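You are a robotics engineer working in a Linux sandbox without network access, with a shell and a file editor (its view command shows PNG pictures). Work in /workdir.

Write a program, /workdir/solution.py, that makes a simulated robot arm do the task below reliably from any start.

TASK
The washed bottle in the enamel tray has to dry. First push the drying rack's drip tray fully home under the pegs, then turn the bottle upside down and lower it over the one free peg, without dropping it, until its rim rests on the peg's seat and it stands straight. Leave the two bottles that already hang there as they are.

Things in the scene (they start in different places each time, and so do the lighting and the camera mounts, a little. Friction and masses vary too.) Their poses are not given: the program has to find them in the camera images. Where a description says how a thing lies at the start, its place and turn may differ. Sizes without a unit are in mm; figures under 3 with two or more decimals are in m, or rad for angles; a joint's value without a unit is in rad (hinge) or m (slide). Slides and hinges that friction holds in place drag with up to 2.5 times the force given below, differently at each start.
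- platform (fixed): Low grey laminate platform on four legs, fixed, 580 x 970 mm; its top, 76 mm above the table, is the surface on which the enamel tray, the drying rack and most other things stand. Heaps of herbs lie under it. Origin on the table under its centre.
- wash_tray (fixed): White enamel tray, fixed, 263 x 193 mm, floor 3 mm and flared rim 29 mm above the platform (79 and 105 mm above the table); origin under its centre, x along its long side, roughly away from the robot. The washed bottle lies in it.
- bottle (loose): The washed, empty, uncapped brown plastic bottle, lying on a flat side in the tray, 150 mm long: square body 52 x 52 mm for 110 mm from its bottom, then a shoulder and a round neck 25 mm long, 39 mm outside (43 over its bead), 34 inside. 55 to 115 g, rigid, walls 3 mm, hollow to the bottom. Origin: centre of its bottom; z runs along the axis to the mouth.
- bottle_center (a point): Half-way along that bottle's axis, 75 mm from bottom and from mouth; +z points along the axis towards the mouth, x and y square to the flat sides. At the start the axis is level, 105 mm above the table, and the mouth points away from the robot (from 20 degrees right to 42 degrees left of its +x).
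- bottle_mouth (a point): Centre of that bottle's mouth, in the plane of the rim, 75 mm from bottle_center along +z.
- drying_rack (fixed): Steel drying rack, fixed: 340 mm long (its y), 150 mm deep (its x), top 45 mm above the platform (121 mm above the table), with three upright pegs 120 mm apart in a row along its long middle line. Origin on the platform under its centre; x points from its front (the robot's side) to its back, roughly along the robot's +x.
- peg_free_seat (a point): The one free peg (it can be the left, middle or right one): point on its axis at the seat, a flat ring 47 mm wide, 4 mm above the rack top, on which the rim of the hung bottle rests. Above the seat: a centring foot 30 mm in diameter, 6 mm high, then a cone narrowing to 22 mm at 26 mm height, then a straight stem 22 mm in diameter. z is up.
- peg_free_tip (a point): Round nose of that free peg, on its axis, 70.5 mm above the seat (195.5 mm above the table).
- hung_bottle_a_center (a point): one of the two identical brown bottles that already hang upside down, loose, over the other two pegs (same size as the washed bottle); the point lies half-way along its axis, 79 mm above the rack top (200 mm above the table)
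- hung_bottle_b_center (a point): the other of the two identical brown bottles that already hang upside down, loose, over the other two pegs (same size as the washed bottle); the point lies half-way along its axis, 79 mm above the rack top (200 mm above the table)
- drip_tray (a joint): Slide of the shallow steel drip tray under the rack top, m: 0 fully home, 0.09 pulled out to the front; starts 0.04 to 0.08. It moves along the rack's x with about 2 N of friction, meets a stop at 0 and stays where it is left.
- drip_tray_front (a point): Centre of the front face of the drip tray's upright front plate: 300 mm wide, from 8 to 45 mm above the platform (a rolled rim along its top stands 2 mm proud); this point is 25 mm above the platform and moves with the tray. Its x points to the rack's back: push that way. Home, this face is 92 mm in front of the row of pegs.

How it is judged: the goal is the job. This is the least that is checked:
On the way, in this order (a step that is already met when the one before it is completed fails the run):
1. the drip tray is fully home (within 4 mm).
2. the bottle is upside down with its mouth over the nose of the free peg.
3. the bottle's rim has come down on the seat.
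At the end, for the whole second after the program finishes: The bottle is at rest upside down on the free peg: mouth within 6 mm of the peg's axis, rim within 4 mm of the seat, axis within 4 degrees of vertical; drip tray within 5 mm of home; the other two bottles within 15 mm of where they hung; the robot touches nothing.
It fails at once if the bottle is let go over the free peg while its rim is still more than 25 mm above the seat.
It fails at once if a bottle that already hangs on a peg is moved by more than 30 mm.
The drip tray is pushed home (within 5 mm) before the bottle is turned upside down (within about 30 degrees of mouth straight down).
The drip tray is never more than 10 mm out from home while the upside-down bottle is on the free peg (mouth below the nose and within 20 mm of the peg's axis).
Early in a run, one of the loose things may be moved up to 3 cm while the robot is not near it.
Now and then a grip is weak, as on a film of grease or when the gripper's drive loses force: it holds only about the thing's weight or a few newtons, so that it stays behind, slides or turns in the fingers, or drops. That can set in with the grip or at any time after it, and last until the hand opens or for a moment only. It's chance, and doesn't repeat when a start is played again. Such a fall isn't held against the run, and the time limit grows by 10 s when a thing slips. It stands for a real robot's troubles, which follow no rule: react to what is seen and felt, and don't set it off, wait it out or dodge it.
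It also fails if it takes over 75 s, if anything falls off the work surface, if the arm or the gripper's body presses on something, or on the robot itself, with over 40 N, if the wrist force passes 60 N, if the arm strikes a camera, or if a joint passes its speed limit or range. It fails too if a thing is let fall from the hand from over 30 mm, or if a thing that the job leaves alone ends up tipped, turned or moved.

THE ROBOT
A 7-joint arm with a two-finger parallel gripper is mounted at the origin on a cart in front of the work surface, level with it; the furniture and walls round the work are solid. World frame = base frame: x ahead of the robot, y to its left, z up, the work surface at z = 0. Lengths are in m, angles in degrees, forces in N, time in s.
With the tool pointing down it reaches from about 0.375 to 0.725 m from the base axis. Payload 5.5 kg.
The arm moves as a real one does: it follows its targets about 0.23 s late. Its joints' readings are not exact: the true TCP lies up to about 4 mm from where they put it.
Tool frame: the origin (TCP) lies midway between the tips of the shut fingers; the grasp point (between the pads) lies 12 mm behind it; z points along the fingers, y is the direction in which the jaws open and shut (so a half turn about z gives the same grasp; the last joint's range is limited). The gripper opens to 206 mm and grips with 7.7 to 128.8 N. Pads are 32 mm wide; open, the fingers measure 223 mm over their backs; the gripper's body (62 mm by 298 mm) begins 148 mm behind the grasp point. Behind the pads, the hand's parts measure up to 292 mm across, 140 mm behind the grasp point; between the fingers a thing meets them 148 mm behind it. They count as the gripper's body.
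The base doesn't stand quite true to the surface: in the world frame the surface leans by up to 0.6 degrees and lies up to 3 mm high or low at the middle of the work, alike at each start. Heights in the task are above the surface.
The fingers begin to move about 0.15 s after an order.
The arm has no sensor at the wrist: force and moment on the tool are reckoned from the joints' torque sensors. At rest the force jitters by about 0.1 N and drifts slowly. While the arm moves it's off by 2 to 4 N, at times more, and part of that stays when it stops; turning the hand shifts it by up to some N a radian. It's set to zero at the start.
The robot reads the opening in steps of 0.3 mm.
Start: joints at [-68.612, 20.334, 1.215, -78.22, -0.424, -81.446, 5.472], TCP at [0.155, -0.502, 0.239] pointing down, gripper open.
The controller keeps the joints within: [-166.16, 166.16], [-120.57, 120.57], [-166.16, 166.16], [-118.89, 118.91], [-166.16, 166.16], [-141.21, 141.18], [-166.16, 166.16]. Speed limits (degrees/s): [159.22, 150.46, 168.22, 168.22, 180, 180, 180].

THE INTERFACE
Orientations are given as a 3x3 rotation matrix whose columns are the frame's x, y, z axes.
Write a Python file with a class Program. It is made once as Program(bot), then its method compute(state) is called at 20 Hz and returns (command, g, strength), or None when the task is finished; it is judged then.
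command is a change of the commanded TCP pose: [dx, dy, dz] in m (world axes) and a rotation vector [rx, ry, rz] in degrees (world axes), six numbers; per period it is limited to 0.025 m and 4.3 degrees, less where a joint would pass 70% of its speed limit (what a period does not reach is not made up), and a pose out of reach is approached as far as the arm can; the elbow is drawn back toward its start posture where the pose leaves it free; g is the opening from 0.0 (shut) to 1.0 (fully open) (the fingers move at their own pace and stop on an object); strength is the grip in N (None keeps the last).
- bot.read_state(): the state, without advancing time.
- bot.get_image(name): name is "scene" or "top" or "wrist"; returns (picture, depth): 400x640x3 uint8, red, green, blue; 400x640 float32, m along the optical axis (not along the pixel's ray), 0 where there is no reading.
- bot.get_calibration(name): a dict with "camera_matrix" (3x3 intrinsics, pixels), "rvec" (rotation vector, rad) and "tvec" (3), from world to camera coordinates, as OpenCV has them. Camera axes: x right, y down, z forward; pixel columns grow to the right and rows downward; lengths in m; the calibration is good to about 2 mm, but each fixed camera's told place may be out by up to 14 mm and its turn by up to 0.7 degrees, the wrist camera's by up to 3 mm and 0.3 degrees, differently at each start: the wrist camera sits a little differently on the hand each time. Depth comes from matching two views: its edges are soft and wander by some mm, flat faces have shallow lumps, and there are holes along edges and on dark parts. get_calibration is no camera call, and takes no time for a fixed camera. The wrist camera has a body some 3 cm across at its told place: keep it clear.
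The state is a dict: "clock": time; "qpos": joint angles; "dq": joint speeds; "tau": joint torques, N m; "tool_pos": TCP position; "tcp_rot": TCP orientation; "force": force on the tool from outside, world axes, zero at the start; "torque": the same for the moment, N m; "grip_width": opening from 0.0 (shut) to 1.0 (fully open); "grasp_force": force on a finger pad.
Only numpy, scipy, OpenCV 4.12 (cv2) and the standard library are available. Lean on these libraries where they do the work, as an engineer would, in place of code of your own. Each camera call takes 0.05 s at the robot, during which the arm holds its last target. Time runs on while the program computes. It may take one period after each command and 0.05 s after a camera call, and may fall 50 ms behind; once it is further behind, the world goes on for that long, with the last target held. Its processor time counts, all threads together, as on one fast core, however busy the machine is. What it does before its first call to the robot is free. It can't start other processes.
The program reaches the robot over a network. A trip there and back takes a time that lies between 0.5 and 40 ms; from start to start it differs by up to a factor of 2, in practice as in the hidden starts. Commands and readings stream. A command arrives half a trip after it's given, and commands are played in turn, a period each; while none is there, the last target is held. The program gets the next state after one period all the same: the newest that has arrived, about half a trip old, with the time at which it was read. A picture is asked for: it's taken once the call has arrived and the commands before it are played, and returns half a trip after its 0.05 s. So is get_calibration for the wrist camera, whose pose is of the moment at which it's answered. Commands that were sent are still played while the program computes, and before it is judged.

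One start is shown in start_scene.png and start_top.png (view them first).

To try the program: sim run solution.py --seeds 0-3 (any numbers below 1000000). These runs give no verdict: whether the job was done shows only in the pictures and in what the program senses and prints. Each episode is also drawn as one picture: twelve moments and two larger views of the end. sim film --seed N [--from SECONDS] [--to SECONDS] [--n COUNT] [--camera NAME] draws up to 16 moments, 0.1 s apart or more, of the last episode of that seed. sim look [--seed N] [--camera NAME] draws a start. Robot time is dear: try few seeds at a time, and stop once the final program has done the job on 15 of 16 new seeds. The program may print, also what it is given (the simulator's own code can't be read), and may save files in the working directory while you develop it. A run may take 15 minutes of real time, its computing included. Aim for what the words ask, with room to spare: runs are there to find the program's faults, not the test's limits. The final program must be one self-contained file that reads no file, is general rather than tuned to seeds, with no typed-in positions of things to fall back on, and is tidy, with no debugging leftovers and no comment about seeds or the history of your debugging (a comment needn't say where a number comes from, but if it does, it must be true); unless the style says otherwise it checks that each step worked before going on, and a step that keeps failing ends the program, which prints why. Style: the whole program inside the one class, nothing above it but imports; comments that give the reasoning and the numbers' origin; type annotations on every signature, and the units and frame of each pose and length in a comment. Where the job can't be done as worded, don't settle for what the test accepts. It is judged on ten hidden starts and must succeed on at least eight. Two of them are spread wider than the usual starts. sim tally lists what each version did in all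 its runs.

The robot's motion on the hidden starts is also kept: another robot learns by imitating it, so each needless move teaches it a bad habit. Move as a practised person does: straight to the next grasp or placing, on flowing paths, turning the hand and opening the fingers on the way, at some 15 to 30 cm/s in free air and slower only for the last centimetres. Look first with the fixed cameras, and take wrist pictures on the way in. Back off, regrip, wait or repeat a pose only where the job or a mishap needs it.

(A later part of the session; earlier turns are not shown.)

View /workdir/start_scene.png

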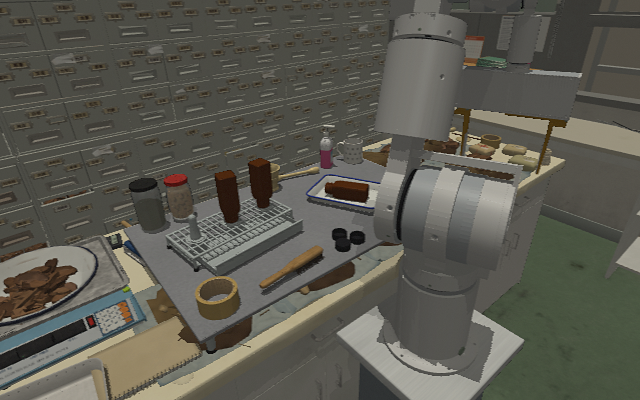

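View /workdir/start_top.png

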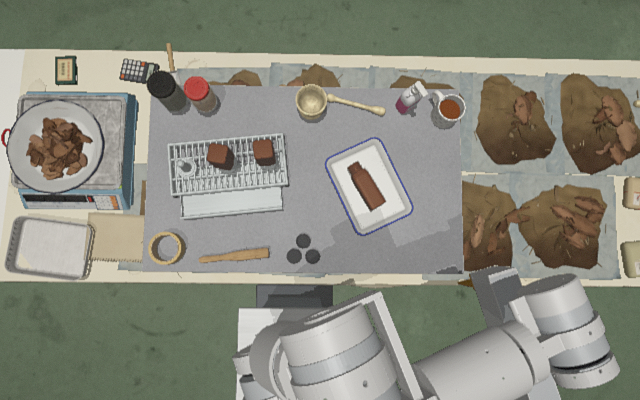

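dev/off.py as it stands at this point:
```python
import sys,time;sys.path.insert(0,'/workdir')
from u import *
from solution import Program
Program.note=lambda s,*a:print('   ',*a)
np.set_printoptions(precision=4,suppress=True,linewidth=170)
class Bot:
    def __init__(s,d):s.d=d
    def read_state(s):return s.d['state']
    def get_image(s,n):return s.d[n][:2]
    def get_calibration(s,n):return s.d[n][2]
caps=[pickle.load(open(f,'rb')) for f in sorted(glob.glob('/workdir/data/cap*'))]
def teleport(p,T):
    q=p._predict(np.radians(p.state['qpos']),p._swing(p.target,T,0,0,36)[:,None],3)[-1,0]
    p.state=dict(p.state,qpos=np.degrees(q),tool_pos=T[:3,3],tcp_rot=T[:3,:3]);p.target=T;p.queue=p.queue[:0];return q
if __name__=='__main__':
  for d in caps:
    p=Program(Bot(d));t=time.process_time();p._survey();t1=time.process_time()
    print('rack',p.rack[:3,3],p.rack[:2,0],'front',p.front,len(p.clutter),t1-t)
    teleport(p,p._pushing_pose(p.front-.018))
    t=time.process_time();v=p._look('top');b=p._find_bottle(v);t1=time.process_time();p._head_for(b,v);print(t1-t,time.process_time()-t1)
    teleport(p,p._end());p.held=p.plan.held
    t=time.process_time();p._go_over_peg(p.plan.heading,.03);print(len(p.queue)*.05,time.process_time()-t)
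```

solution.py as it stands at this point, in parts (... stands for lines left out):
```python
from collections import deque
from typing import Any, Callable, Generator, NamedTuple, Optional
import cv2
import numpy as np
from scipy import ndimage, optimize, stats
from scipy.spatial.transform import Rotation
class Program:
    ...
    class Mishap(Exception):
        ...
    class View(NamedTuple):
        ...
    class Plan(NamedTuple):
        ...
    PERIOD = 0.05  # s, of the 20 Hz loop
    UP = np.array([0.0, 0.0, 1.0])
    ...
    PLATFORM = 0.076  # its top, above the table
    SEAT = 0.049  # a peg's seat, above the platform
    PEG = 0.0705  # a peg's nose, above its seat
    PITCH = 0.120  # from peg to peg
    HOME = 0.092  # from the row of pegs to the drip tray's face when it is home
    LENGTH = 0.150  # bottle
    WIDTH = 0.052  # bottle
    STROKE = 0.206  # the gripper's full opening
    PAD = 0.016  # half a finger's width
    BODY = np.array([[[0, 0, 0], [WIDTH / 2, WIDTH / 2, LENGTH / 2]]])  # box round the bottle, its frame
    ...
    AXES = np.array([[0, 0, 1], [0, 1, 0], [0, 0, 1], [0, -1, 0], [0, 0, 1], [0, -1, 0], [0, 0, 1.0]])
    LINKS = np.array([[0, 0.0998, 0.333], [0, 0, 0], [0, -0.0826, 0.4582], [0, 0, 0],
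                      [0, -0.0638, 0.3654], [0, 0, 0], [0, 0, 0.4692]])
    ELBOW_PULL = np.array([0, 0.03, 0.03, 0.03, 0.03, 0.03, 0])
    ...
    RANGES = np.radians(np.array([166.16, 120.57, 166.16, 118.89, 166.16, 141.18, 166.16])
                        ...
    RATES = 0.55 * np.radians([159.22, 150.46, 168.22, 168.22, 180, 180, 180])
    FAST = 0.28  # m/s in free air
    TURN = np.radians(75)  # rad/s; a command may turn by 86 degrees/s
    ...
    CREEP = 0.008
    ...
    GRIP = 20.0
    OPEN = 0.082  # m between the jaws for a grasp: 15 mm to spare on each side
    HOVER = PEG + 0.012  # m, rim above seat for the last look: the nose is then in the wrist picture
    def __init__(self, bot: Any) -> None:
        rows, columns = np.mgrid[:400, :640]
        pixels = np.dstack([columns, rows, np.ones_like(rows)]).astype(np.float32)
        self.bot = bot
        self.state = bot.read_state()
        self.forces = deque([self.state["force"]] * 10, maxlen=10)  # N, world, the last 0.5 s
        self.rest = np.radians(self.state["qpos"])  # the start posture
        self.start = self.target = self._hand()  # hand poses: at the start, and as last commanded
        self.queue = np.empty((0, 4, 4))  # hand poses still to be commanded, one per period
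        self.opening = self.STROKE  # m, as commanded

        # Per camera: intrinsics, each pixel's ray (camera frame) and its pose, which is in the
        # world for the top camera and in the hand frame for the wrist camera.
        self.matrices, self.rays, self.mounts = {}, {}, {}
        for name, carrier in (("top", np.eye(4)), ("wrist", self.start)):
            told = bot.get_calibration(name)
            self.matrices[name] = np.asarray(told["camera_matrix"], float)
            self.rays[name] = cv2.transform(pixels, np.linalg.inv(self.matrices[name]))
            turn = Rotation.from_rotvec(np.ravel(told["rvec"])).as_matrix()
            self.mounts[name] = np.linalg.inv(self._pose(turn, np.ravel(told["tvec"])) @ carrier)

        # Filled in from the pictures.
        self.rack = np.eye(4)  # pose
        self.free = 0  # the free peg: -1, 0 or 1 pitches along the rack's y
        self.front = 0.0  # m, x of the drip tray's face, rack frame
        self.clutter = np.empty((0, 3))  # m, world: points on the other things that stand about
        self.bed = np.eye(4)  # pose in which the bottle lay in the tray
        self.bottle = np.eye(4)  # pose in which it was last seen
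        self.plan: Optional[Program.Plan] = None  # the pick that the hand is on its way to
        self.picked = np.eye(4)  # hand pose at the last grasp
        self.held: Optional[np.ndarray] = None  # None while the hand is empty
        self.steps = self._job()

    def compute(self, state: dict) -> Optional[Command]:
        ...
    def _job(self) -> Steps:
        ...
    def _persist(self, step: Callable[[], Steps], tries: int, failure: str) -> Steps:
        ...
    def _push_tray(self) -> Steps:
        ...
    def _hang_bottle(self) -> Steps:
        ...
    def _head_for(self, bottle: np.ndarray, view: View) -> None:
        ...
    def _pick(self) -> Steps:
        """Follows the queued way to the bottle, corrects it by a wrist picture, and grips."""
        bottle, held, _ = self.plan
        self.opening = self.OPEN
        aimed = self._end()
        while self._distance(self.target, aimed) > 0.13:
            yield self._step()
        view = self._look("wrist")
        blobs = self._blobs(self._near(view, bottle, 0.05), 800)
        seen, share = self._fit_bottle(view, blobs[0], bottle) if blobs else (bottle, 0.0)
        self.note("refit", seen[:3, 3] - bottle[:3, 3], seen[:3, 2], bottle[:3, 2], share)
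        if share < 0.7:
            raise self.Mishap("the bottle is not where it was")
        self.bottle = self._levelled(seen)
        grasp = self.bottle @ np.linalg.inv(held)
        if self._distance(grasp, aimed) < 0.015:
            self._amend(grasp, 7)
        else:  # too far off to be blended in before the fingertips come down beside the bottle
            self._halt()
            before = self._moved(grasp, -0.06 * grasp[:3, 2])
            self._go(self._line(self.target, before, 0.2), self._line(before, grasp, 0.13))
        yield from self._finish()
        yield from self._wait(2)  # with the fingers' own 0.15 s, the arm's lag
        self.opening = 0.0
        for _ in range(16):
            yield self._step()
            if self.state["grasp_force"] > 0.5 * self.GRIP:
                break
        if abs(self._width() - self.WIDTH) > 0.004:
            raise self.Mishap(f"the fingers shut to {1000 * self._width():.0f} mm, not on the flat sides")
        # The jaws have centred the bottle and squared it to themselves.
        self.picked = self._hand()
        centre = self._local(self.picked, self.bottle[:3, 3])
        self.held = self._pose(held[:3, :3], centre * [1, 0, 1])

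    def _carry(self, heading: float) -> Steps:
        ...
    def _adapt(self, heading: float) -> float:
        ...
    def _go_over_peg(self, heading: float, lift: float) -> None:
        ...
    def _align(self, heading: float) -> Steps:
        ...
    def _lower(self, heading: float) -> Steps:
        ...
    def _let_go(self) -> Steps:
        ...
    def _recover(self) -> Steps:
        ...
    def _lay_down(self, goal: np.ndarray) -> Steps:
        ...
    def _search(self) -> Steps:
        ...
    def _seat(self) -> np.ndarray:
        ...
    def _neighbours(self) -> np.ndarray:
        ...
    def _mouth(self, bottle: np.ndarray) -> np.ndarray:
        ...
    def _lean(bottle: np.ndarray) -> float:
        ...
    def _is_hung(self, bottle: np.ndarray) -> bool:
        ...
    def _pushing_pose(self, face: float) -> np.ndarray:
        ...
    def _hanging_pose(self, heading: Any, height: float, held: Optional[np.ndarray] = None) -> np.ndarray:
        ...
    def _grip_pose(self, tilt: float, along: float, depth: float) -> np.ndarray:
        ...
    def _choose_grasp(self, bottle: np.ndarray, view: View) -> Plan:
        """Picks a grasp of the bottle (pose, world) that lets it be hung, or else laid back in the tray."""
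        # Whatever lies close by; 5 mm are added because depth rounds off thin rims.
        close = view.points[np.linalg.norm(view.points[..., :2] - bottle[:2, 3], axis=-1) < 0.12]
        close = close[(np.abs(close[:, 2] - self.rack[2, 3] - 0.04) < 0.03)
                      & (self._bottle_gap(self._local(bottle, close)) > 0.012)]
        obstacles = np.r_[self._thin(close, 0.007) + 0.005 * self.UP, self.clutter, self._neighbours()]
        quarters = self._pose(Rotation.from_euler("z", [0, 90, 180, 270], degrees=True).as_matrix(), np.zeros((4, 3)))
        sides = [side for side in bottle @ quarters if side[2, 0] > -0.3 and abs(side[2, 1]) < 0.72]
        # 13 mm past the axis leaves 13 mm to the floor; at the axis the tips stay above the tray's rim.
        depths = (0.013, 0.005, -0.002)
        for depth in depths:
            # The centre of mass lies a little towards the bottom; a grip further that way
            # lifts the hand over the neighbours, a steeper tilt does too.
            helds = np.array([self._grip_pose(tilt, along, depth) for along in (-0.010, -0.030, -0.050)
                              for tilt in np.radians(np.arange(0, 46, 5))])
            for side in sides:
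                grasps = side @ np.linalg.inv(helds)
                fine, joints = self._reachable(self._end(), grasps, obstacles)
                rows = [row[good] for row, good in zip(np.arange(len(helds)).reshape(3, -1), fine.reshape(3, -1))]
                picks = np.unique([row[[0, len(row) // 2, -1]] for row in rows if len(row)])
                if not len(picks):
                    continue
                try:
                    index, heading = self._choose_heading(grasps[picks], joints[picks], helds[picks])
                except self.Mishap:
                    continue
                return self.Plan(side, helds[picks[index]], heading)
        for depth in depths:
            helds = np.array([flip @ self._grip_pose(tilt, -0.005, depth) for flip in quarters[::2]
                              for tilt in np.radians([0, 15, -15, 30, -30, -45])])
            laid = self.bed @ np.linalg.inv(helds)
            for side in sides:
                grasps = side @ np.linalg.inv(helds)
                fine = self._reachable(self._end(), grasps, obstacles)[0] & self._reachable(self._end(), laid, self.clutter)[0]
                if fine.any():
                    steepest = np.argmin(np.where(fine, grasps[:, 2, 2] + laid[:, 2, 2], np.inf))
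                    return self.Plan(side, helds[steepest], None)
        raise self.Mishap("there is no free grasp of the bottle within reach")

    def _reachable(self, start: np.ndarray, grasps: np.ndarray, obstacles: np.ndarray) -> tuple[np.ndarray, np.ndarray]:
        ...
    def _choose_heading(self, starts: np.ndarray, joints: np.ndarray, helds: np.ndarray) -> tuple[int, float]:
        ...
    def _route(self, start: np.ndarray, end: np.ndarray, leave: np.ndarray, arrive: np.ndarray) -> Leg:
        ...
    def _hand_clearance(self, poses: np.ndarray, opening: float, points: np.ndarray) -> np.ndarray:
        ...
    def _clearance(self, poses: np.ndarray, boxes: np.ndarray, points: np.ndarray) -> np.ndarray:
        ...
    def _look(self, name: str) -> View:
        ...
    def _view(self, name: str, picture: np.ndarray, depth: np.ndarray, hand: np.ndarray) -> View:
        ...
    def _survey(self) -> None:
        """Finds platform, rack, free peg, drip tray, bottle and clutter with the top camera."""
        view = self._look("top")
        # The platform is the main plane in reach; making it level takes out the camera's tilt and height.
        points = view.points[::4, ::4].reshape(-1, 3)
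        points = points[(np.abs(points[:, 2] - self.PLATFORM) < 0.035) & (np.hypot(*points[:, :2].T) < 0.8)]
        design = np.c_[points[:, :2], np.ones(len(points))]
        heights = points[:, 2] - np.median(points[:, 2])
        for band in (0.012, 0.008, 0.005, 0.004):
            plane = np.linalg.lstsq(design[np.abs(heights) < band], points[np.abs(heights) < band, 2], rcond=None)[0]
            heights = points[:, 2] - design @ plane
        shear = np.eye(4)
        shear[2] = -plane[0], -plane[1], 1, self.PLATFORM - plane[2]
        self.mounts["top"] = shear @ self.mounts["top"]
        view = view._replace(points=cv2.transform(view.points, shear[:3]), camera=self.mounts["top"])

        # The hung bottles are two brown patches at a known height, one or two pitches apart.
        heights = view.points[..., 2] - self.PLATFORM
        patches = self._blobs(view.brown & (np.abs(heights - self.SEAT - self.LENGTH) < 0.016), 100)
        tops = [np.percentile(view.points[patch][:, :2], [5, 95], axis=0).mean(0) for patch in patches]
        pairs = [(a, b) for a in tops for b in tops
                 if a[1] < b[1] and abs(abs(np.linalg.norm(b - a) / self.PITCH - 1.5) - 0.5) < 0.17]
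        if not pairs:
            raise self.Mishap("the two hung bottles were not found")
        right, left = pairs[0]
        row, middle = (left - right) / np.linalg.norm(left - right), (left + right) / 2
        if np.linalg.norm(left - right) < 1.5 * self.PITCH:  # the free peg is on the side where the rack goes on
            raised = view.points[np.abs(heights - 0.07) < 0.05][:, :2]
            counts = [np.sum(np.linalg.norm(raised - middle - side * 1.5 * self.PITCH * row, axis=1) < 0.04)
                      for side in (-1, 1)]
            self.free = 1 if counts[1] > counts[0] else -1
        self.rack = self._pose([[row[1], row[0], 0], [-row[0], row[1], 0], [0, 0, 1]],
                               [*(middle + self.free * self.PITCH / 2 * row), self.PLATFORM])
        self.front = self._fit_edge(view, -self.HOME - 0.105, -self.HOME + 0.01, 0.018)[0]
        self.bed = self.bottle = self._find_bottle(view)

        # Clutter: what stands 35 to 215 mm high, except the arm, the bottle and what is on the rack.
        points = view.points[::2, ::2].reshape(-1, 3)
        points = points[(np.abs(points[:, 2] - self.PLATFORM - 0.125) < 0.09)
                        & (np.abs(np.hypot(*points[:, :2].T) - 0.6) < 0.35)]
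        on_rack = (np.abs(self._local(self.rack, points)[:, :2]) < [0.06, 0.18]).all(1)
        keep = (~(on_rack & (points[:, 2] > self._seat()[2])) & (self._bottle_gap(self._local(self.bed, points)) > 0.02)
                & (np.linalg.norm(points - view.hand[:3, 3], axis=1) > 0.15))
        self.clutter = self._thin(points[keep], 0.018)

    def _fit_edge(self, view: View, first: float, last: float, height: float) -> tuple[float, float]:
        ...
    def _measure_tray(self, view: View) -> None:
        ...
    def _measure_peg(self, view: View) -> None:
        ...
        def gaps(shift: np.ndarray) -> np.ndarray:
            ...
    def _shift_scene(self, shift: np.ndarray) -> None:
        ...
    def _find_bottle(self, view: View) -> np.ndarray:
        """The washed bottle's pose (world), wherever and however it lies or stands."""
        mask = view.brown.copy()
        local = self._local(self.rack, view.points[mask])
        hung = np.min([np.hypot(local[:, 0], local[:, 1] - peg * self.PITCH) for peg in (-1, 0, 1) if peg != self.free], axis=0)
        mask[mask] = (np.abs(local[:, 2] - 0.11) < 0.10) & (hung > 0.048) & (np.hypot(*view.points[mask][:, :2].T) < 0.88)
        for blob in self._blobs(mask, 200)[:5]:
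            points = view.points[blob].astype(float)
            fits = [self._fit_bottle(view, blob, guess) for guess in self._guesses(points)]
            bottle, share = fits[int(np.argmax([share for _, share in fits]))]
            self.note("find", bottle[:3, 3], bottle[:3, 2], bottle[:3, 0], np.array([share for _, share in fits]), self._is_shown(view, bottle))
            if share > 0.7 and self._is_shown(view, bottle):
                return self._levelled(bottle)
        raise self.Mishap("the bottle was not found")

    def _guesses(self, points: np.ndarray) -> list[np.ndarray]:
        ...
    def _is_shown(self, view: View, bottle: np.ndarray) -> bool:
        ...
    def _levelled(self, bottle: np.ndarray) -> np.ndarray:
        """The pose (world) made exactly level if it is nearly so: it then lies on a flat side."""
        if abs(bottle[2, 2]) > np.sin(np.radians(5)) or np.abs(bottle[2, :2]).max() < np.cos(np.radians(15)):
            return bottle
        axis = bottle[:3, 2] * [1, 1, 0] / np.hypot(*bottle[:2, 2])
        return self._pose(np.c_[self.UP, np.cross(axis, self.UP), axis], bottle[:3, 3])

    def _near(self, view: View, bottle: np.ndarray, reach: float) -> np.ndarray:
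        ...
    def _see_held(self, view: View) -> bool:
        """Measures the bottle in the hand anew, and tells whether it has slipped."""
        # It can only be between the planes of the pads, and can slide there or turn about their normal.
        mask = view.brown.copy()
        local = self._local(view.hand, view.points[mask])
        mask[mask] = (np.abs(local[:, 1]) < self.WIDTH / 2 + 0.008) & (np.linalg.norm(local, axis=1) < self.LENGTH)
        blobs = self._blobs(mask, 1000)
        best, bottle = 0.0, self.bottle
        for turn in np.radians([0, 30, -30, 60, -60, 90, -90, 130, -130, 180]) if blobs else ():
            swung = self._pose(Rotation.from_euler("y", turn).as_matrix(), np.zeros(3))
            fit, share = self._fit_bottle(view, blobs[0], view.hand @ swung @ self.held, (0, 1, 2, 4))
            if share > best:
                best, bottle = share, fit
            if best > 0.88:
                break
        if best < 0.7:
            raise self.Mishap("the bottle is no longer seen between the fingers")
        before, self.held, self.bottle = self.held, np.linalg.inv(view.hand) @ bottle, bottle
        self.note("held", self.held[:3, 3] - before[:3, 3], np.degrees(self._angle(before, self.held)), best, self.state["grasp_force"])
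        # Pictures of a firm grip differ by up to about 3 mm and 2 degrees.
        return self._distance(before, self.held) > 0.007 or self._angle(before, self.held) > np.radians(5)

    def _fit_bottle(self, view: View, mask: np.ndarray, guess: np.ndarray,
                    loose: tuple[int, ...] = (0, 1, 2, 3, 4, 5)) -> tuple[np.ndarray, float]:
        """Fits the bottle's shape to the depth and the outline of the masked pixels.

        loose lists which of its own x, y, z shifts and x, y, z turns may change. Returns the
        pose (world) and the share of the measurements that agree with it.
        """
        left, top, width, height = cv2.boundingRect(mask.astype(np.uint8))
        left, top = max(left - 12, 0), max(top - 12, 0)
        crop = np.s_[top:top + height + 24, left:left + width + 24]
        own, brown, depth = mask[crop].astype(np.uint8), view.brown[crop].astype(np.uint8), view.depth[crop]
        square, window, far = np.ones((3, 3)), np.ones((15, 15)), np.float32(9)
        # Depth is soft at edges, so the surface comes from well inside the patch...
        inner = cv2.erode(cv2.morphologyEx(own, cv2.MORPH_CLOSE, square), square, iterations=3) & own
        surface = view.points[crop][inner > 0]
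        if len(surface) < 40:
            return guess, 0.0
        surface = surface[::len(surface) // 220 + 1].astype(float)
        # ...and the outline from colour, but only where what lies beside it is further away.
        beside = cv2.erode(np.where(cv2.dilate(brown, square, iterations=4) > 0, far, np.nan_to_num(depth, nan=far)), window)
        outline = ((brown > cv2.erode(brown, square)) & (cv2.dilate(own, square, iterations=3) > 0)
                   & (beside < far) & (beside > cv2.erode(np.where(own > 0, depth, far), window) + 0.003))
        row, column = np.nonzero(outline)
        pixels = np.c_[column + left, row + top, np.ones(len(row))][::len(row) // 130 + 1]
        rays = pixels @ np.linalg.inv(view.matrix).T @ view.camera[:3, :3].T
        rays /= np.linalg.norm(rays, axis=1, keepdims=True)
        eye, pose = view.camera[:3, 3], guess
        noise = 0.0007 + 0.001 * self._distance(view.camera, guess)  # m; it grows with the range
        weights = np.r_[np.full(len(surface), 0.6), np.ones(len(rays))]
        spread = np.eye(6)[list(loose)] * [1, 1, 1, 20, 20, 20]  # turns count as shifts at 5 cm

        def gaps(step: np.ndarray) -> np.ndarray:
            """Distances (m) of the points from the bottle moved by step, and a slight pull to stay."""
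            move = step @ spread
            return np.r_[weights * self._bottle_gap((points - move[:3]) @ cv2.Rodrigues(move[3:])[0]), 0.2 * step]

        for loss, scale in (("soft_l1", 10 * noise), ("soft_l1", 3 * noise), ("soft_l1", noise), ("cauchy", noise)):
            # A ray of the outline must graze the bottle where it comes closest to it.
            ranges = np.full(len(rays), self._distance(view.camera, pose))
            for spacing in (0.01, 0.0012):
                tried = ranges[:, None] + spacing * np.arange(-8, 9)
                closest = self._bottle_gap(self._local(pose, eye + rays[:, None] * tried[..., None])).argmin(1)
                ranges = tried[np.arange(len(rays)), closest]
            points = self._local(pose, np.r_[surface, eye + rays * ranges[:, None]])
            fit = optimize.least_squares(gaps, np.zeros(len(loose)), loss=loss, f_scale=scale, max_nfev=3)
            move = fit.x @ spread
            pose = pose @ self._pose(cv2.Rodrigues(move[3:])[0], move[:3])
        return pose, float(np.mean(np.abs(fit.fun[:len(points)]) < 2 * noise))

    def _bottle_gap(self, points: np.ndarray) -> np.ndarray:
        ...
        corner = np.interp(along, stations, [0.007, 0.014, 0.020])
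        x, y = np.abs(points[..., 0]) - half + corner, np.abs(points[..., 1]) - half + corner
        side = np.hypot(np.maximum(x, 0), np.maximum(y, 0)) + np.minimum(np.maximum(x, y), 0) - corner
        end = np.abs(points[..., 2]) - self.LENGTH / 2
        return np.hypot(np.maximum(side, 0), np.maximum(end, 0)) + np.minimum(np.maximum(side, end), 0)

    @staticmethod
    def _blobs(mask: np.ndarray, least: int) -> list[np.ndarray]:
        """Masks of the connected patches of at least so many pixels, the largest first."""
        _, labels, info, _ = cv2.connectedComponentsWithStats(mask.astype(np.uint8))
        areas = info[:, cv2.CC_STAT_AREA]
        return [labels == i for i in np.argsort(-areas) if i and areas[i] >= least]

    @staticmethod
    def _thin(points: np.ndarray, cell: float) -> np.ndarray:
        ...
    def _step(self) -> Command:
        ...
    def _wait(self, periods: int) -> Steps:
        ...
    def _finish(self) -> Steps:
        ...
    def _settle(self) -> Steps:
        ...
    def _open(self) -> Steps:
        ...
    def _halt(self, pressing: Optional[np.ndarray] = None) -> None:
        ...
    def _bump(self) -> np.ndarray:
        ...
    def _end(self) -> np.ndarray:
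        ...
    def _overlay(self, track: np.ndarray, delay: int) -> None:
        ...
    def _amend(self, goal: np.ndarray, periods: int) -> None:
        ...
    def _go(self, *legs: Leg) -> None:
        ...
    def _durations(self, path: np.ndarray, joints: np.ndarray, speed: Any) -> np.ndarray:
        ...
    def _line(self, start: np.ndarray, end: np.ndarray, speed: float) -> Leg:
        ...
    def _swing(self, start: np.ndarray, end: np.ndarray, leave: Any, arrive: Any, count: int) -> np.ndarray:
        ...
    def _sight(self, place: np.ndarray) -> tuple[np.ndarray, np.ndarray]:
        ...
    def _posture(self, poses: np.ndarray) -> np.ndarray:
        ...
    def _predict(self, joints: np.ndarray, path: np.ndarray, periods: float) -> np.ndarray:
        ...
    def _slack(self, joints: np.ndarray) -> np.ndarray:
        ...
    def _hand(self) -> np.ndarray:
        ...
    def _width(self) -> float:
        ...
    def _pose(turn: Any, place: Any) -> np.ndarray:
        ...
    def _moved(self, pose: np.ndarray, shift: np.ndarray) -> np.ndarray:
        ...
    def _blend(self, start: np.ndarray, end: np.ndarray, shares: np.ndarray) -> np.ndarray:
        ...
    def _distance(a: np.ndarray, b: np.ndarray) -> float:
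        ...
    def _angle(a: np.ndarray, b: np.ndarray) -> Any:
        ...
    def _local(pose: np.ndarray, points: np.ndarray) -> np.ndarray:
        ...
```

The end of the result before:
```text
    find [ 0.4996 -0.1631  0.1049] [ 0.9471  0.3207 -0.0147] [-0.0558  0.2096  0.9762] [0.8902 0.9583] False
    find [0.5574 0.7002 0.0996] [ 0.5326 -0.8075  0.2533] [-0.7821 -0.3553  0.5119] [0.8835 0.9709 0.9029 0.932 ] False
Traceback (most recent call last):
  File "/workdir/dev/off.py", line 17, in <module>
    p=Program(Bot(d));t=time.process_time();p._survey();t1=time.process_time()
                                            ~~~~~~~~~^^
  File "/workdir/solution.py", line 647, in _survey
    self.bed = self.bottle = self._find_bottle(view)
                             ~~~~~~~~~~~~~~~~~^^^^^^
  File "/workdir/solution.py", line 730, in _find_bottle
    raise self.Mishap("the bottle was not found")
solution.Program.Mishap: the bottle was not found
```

```bash
cd /workdir/dev; wc ../solution.py; cat > o4.py <<'E'
from off import *
import types
p=Program(Bot(caps[0]))
def f(s,view,bottle):
    axis = s._local(view.camera, bottle[:3, 3] + np.linspace(-0.066, 0.066, 15)[:, None] * bottle[:3, 2])
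    column, row, _ = np.round(axis @ view.matrix.T / axis[:, 2:]).astype(int).T
    print(column,row,view.brown[row,column],view.camera.round(3));
    m=view.brown.astype(np.uint8)*255;m[row,column]=128;cv2.imwrite('../pics/a.png',cv2.resize(m,None,fx=2,fy=2,interpolation=0));sys.exit()
Program._is_shown=f;p._survey()
E
python3 o4.py
```

```text
 1080  8011 65179 ../solution.py
[354 353 352 351 350 349 347 346 345 344 343 342 341 340 339] [207 204 201 198 195 192 189 186 183 180 177 174 171 168 165] [ True  True  True  True  True  True  True  True  True  True  True  True False False False] [[-0.019 -0.995  0.096  0.345]
 [-1.     0.02   0.006 -0.057]
 [ 0.009 -0.094 -0.996  1.434]
 [ 0.     0.     0.     1.   ]]
```

```bash
cd /workdir/dev; cat > o4.py <<'E'
from off import *
o=[]
for d in caps:
    p=Program(Bot(d));v=p._look('top');s=np.s_[140:260,320:450]
    h=cv2.cvtColor(cv2.GaussianBlur(d['top'][0],(3,3),.6),cv2.COLOR_RGB2HSV)
    o.append(np.vstack([d['top'][0][s][...,::-1],np.dstack([v.brown[s]*255]*3).astype(np.uint8),hm(h[...,0][s]*1.,5,20,h[...,1][s]>60)]))
cv2.imwrite('../pics/a.png',cv2.resize(np.hstack(o),None,fx=2.5,fy=2.5,interpolation=0))
E
python3 o4.py
```

View /workdir/pics/a.png

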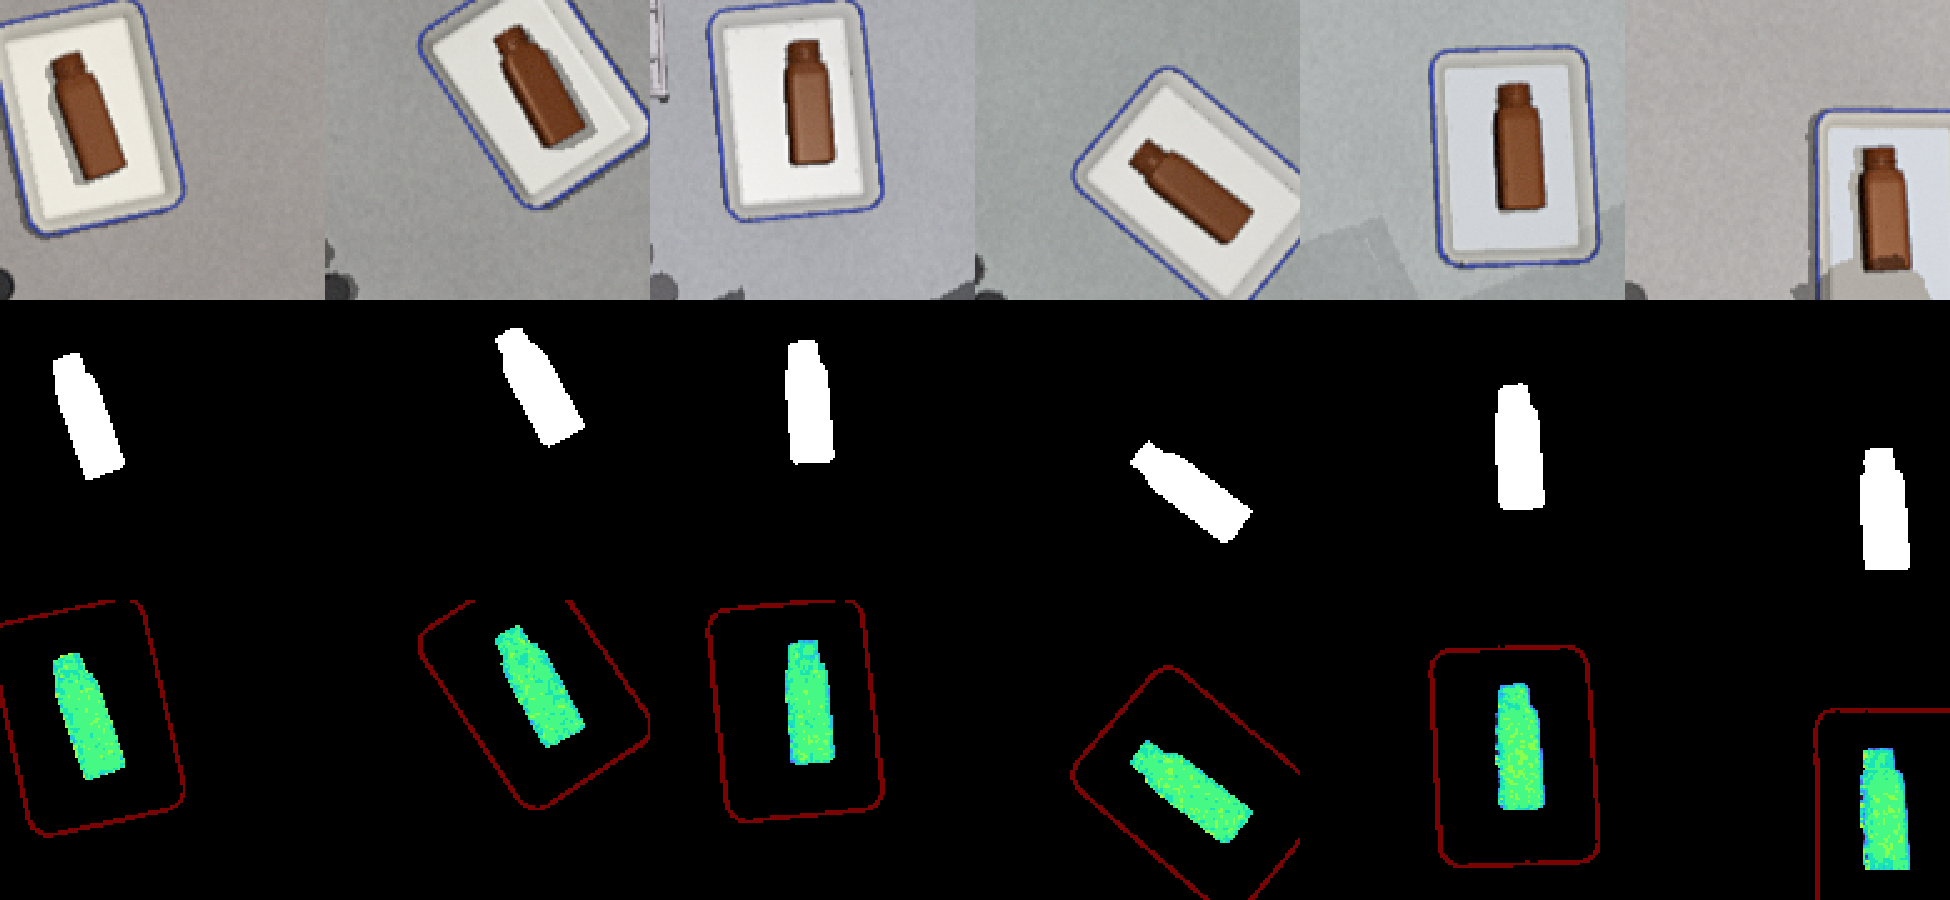

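```bash
cd /workdir; python3 - <<'E'
s=open('/workdir/solution.py').read()
a=s.index("        shear = np.eye(4)");b=s.index("        # The hung bottles are two")
s=s[:a]+'''        centre = points[np.abs(heights) < band].mean(0)
        turn = Rotation.align_vectors(self.UP, [-plane[0], -plane[1], 1])[0].as_matrix()
        correction = self._pose(turn, [*centre[:2], self.PLATFORM] - turn @ centre)
        self.mounts["top"] = correction @ self.mounts["top"]
        view = view._replace(points=cv2.transform(view.points, correction[:3]), camera=self.mounts["top"])
        heights = view.points[..., 2] - self.PLATFORM
        level = cv2.morphologyEx(np.uint8(np.abs(heights) < 0.006), cv2.MORPH_OPEN, np.ones((3, 3)))
        self.bounds = np.percentile(view.points[self._blobs(level, 0, 1)[0]][:, :2], [0.5, 99.5], axis=0)

'''+s[b:]
s=s.replace('''one or two pitches apart.
        heights = view.points[..., 2] - self.PLATFORM
''','''one or two pitches apart.
''')
s=s.replace('''        self.rack = np.eye(4)  # pose
''','''        self.bounds = np.zeros((2, 2))  # m, world: least and greatest x and y of the platform
        self.rack = np.eye(4)  # pose
''')
s=s.replace('''        mask[mask] = (np.abs(local[:, 2] - 0.11) < 0.10) & (hung > 0.048) & (np.hypot(*view.points[mask][:, :2].T) < 0.88)
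        for blob in self._blobs(mask, 200)[:5]:''','''        inside = np.abs(view.points[mask][:, :2] - self.bounds.mean(0)) < np.ptp(self.bounds, axis=0) / 2 + 0.03
        mask[mask] = (np.abs(local[:, 2] - 0.11) < 0.10) & (hung > 0.048) & inside.all(1)
        for blob in self._blobs(mask, 200, 4):''')
s=s.replace('''def _blobs(mask: np.ndarray, least: int) -> list[np.ndarray]:
        """Masks of the connected patches of at least so many pixels, the largest first."""''','''def _blobs(mask: np.ndarray, least: int, count: int) -> list[np.ndarray]:
        """Masks of the count largest connected patches that have at least so many pixels."""''')
s=s.replace('''        areas = info[:, cv2.CC_STAT_AREA]
        return [labels == i for i in np.argsort(-areas) if i and areas[i] >= least]''','''        areas = info[1:, cv2.CC_STAT_AREA]
        return [labels == i + 1 for i in np.argsort(-areas)[:count] if areas[i] >= least]''')
s=s.replace("< 0.016), 100)","< 0.016), 100, 6)").replace("0.05), 800)","0.05), 800, 1)").replace("self._blobs(mask, 1000)","self._blobs(mask, 1000, 1)")
s=s.replace("np.cos(np.radians(15))","np.cos(np.radians(25))")
s=s.replace('''self.clutter = self._thin(points[keep], 0.018)''','''self.clutter = self._thin(points[keep], 0.018); self.note("bounds", self.bounds.ravel())''')
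open('/workdir/solution.py','w').write(s)
E
cd dev; export OMP_NUM_THREADS=1 OPENBLAS_NUM_THREADS=1; python3 off.py
```

```text
    find [ 0.4997 -0.1632  0.105 ] [ 0.945   0.3267 -0.0127] [-0.0541  0.1948  0.9794] [0.8939 0.9545] True
    bounds [ 0.2648 -0.4999  0.8237  0.4409]
rack [0.5892 0.2174 0.076 ] [0.9854 0.1704] front -0.14810047714775765 663 0.07387879100000005
    find [ 0.4997 -0.1632  0.105 ] [ 0.945   0.3267 -0.0127] [-0.0541  0.1948  0.9794] [0.8939 0.9545] True
Traceback (most recent call last):
  File "/workdir/dev/off.py", line 20, in <module>
    t=time.process_time();v=p._look('top');b=p._find_bottle(v);t1=time.process_time();p._head_for(b,v);print(t1-t,time.process_time()-t1)
                                                                                      ~~~~~~~~~~~^^^^^
  File "/workdir/solution.py", line 222, in _head_for
    plan = self._choose_grasp(bottle, view)
  File "/workdir/solution.py", line 513, in _choose_grasp
    raise self.Mishap("there is no free grasp of the bottle within reach")
solution.Program.Mishap: there is no free grasp of the bottle within reach
```

```bash
cd /workdir/dev; cat > o4.py <<'E'
from off import *
o=[]
for d in caps:
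    p=Program(Bot(d));p._survey();v=p._look('top');b=p.bed
    L=p._local(b,v.points.reshape(-1,3));L=L[(np.abs(L[:,2]+.02)<.03)&(np.abs(L[:,1])<.14)&(np.abs(L[:,0])<.05)]
    I=np.zeros((300,840,3),np.uint8);I[::30,:,0]=255;I[:,::30,0]=255;I[150,:,2]=255;I[:,420,2]=255
    for x,y,z in L:cv2.circle(I,(int(420+y*3000),int(150-x*3000)),1,(255,255,255),-1)
    o.append(I)
cv2.imwrite('../pics/a.png',np.hstack([np.vstack(o[:3]),np.vstack(o[3:])]))
E
python3 o4.py
```

View /workdir/pics/a.png

```text
    find [ 0.4997 -0.1632  0.105 ] [ 0.945   0.3267 -0.0127] [-0.0541  0.1948  0.9794] [0.8939 0.9545] True
    bounds [ 0.2648 -0.4999  0.8237  0.4409]
    find [ 0.5616 -0.3236  0.1033] [0.8847 0.4657 0.0193] [-0.1257  0.1984  0.972 ] [0.8364 0.9368] True
    bounds [ 0.2851 -0.5149  0.8425  0.4244]
    find [ 0.5325 -0.263   0.1043] [0.9985 0.053  0.0167] [-0.0266  0.1912  0.9812] [0.8901 0.9524] True
    bounds [ 0.2744 -0.5315  0.832   0.4148]
    find [ 0.4539 -0.3051  0.1017] [-0.565  -0.824   0.0423] [ 0.1227 -0.0332  0.9919] [0.8604 0.7057] True
    bounds [ 0.279  -0.515   0.8363  0.4237]
    find [ 0.495  -0.3313  0.1032] [ 0.9986  0.0442 -0.0302] [0.0222 0.1709 0.985 ] [0.8834 0.9238] True
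    bounds [ 0.2624 -0.513   0.8229  0.4312]
    find [ 0.4128 -0.3794  0.1031] [ 0.9998  0.0178 -0.0045] [0.0006 0.2122 0.9772] [0.8894 0.9263] True
    bounds [ 0.2757 -0.5107  0.831   0.4252]
```

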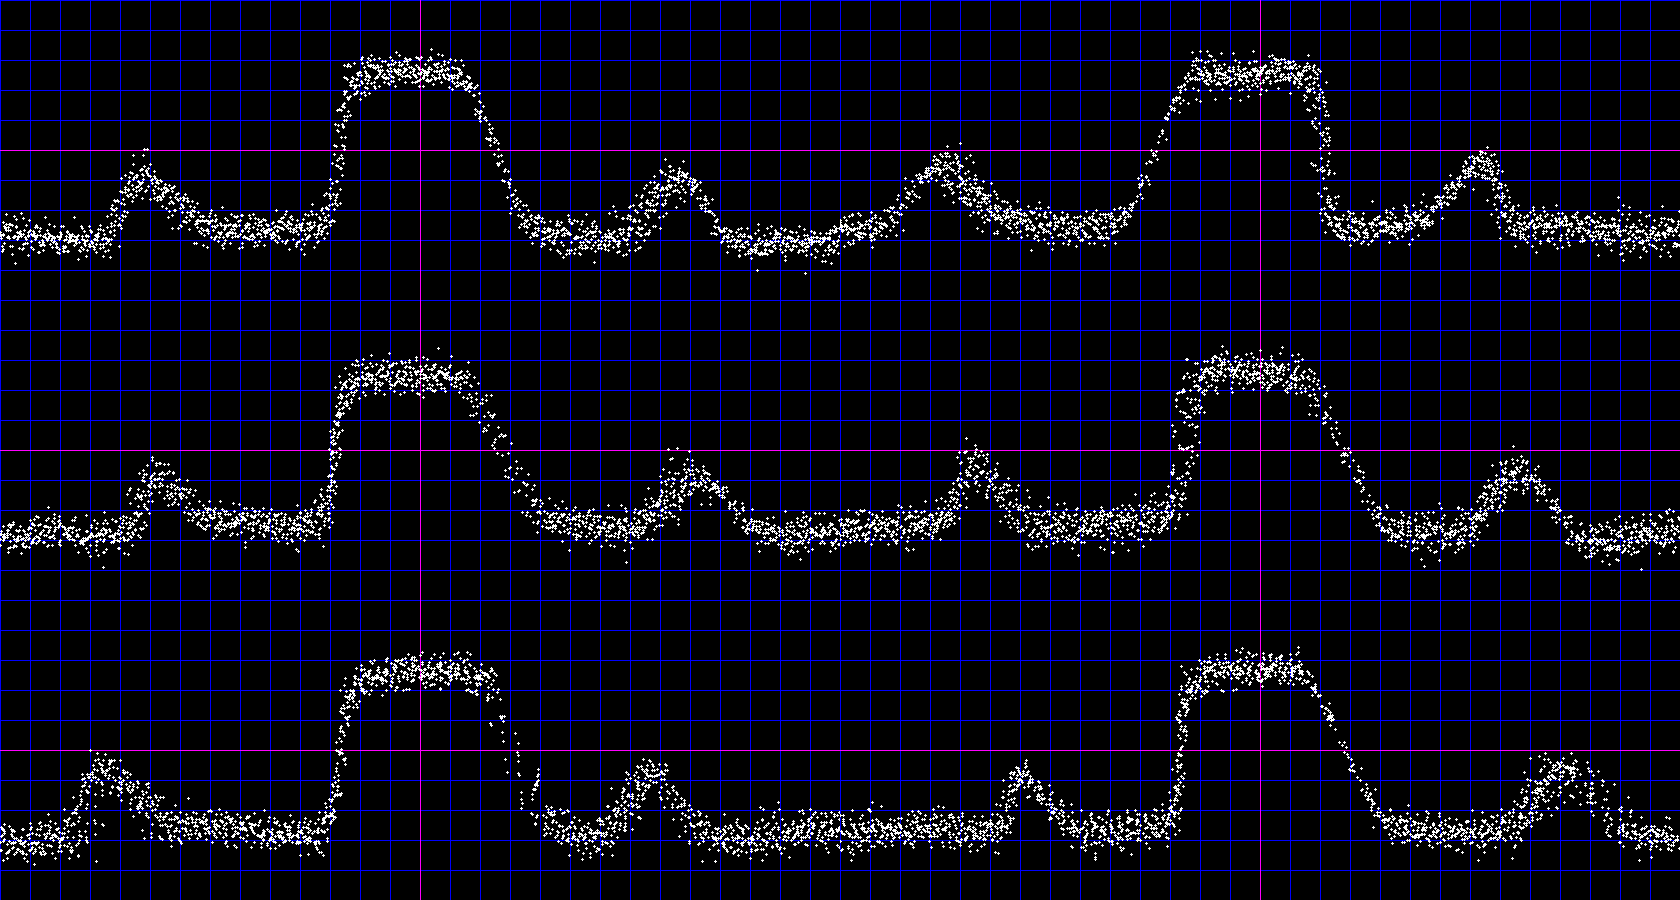

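```bash
cd /workdir; python3 - <<'E'
s=open('/workdir/solution.py').read()
s=s.replace("outline = ((brown > cv2.erode(brown, square)) & (cv2.dilate(own, square, iterations=3) > 0)","outline = ((cv2.dilate(brown, cv2.getStructuringElement(cv2.MORPH_CROSS, (3, 3))) > brown)\n                   & (cv2.dilate(own, square, iterations=4) > 0)")
s=s.replace("loss=loss, f_scale=scale, max_nfev=3)","loss=loss, f_scale=scale, x_scale=2 * scale, max_nfev=3)")
s=s.replace("float(np.mean(np.abs(fit.fun[:len(points)]) < 2 * noise))","float(np.mean(np.exp(-(fit.fun[:len(points)] / (2 * noise)) ** 2)))")
s=s.replace("""(np.abs(close[:, 2] - self.rack[2, 3] - 0.04) < 0.03)
                      & (self._bottle_gap(self._local(bottle, close)) > 0.012)]""","""(np.abs(close[:, 2] - self.rack[2, 3] - 0.043) < 0.028)
                      & (self._bottle_gap(self._local(bottle, close)) > 0.017)]""")
open('/workdir/solution.py','w').write(s)
E
cd dev; export OMP_NUM_THREADS=1 OPENBLAS_NUM_THREADS=1; python3 off.py 2>&1 | grep -v bounds
```

```text
    find [ 0.504  -0.1616  0.1047] [0.9499 0.3125 0.0069] [-0.0307  0.0714  0.997 ] [0.7762 0.8881] True
rack [0.5892 0.2174 0.076 ] [0.9854 0.1704] front -0.14810047714775765 663 0.08341987900000003
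    find [ 0.504  -0.1616  0.1047] [0.9499 0.3125 0.0069] [-0.0307  0.0714  0.997 ] [0.7762 0.8881] True
Traceback (most recent call last):
  File "/workdir/dev/off.py", line 20, in <module>
    t=time.process_time();v=p._look('top');b=p._find_bottle(v);t1=time.process_time();p._head_for(b,v);print(t1-t,time.process_time()-t1)
                                                                                      ~~~~~~~~~~~^^^^^
  File "/workdir/solution.py", line 222, in _head_for
    plan = self._choose_grasp(bottle, view)
  File "/workdir/solution.py", line 513, in _choose_grasp
    raise self.Mishap("there is no free grasp of the bottle within reach")
solution.Program.Mishap: there is no free grasp of the bottle within reach
```

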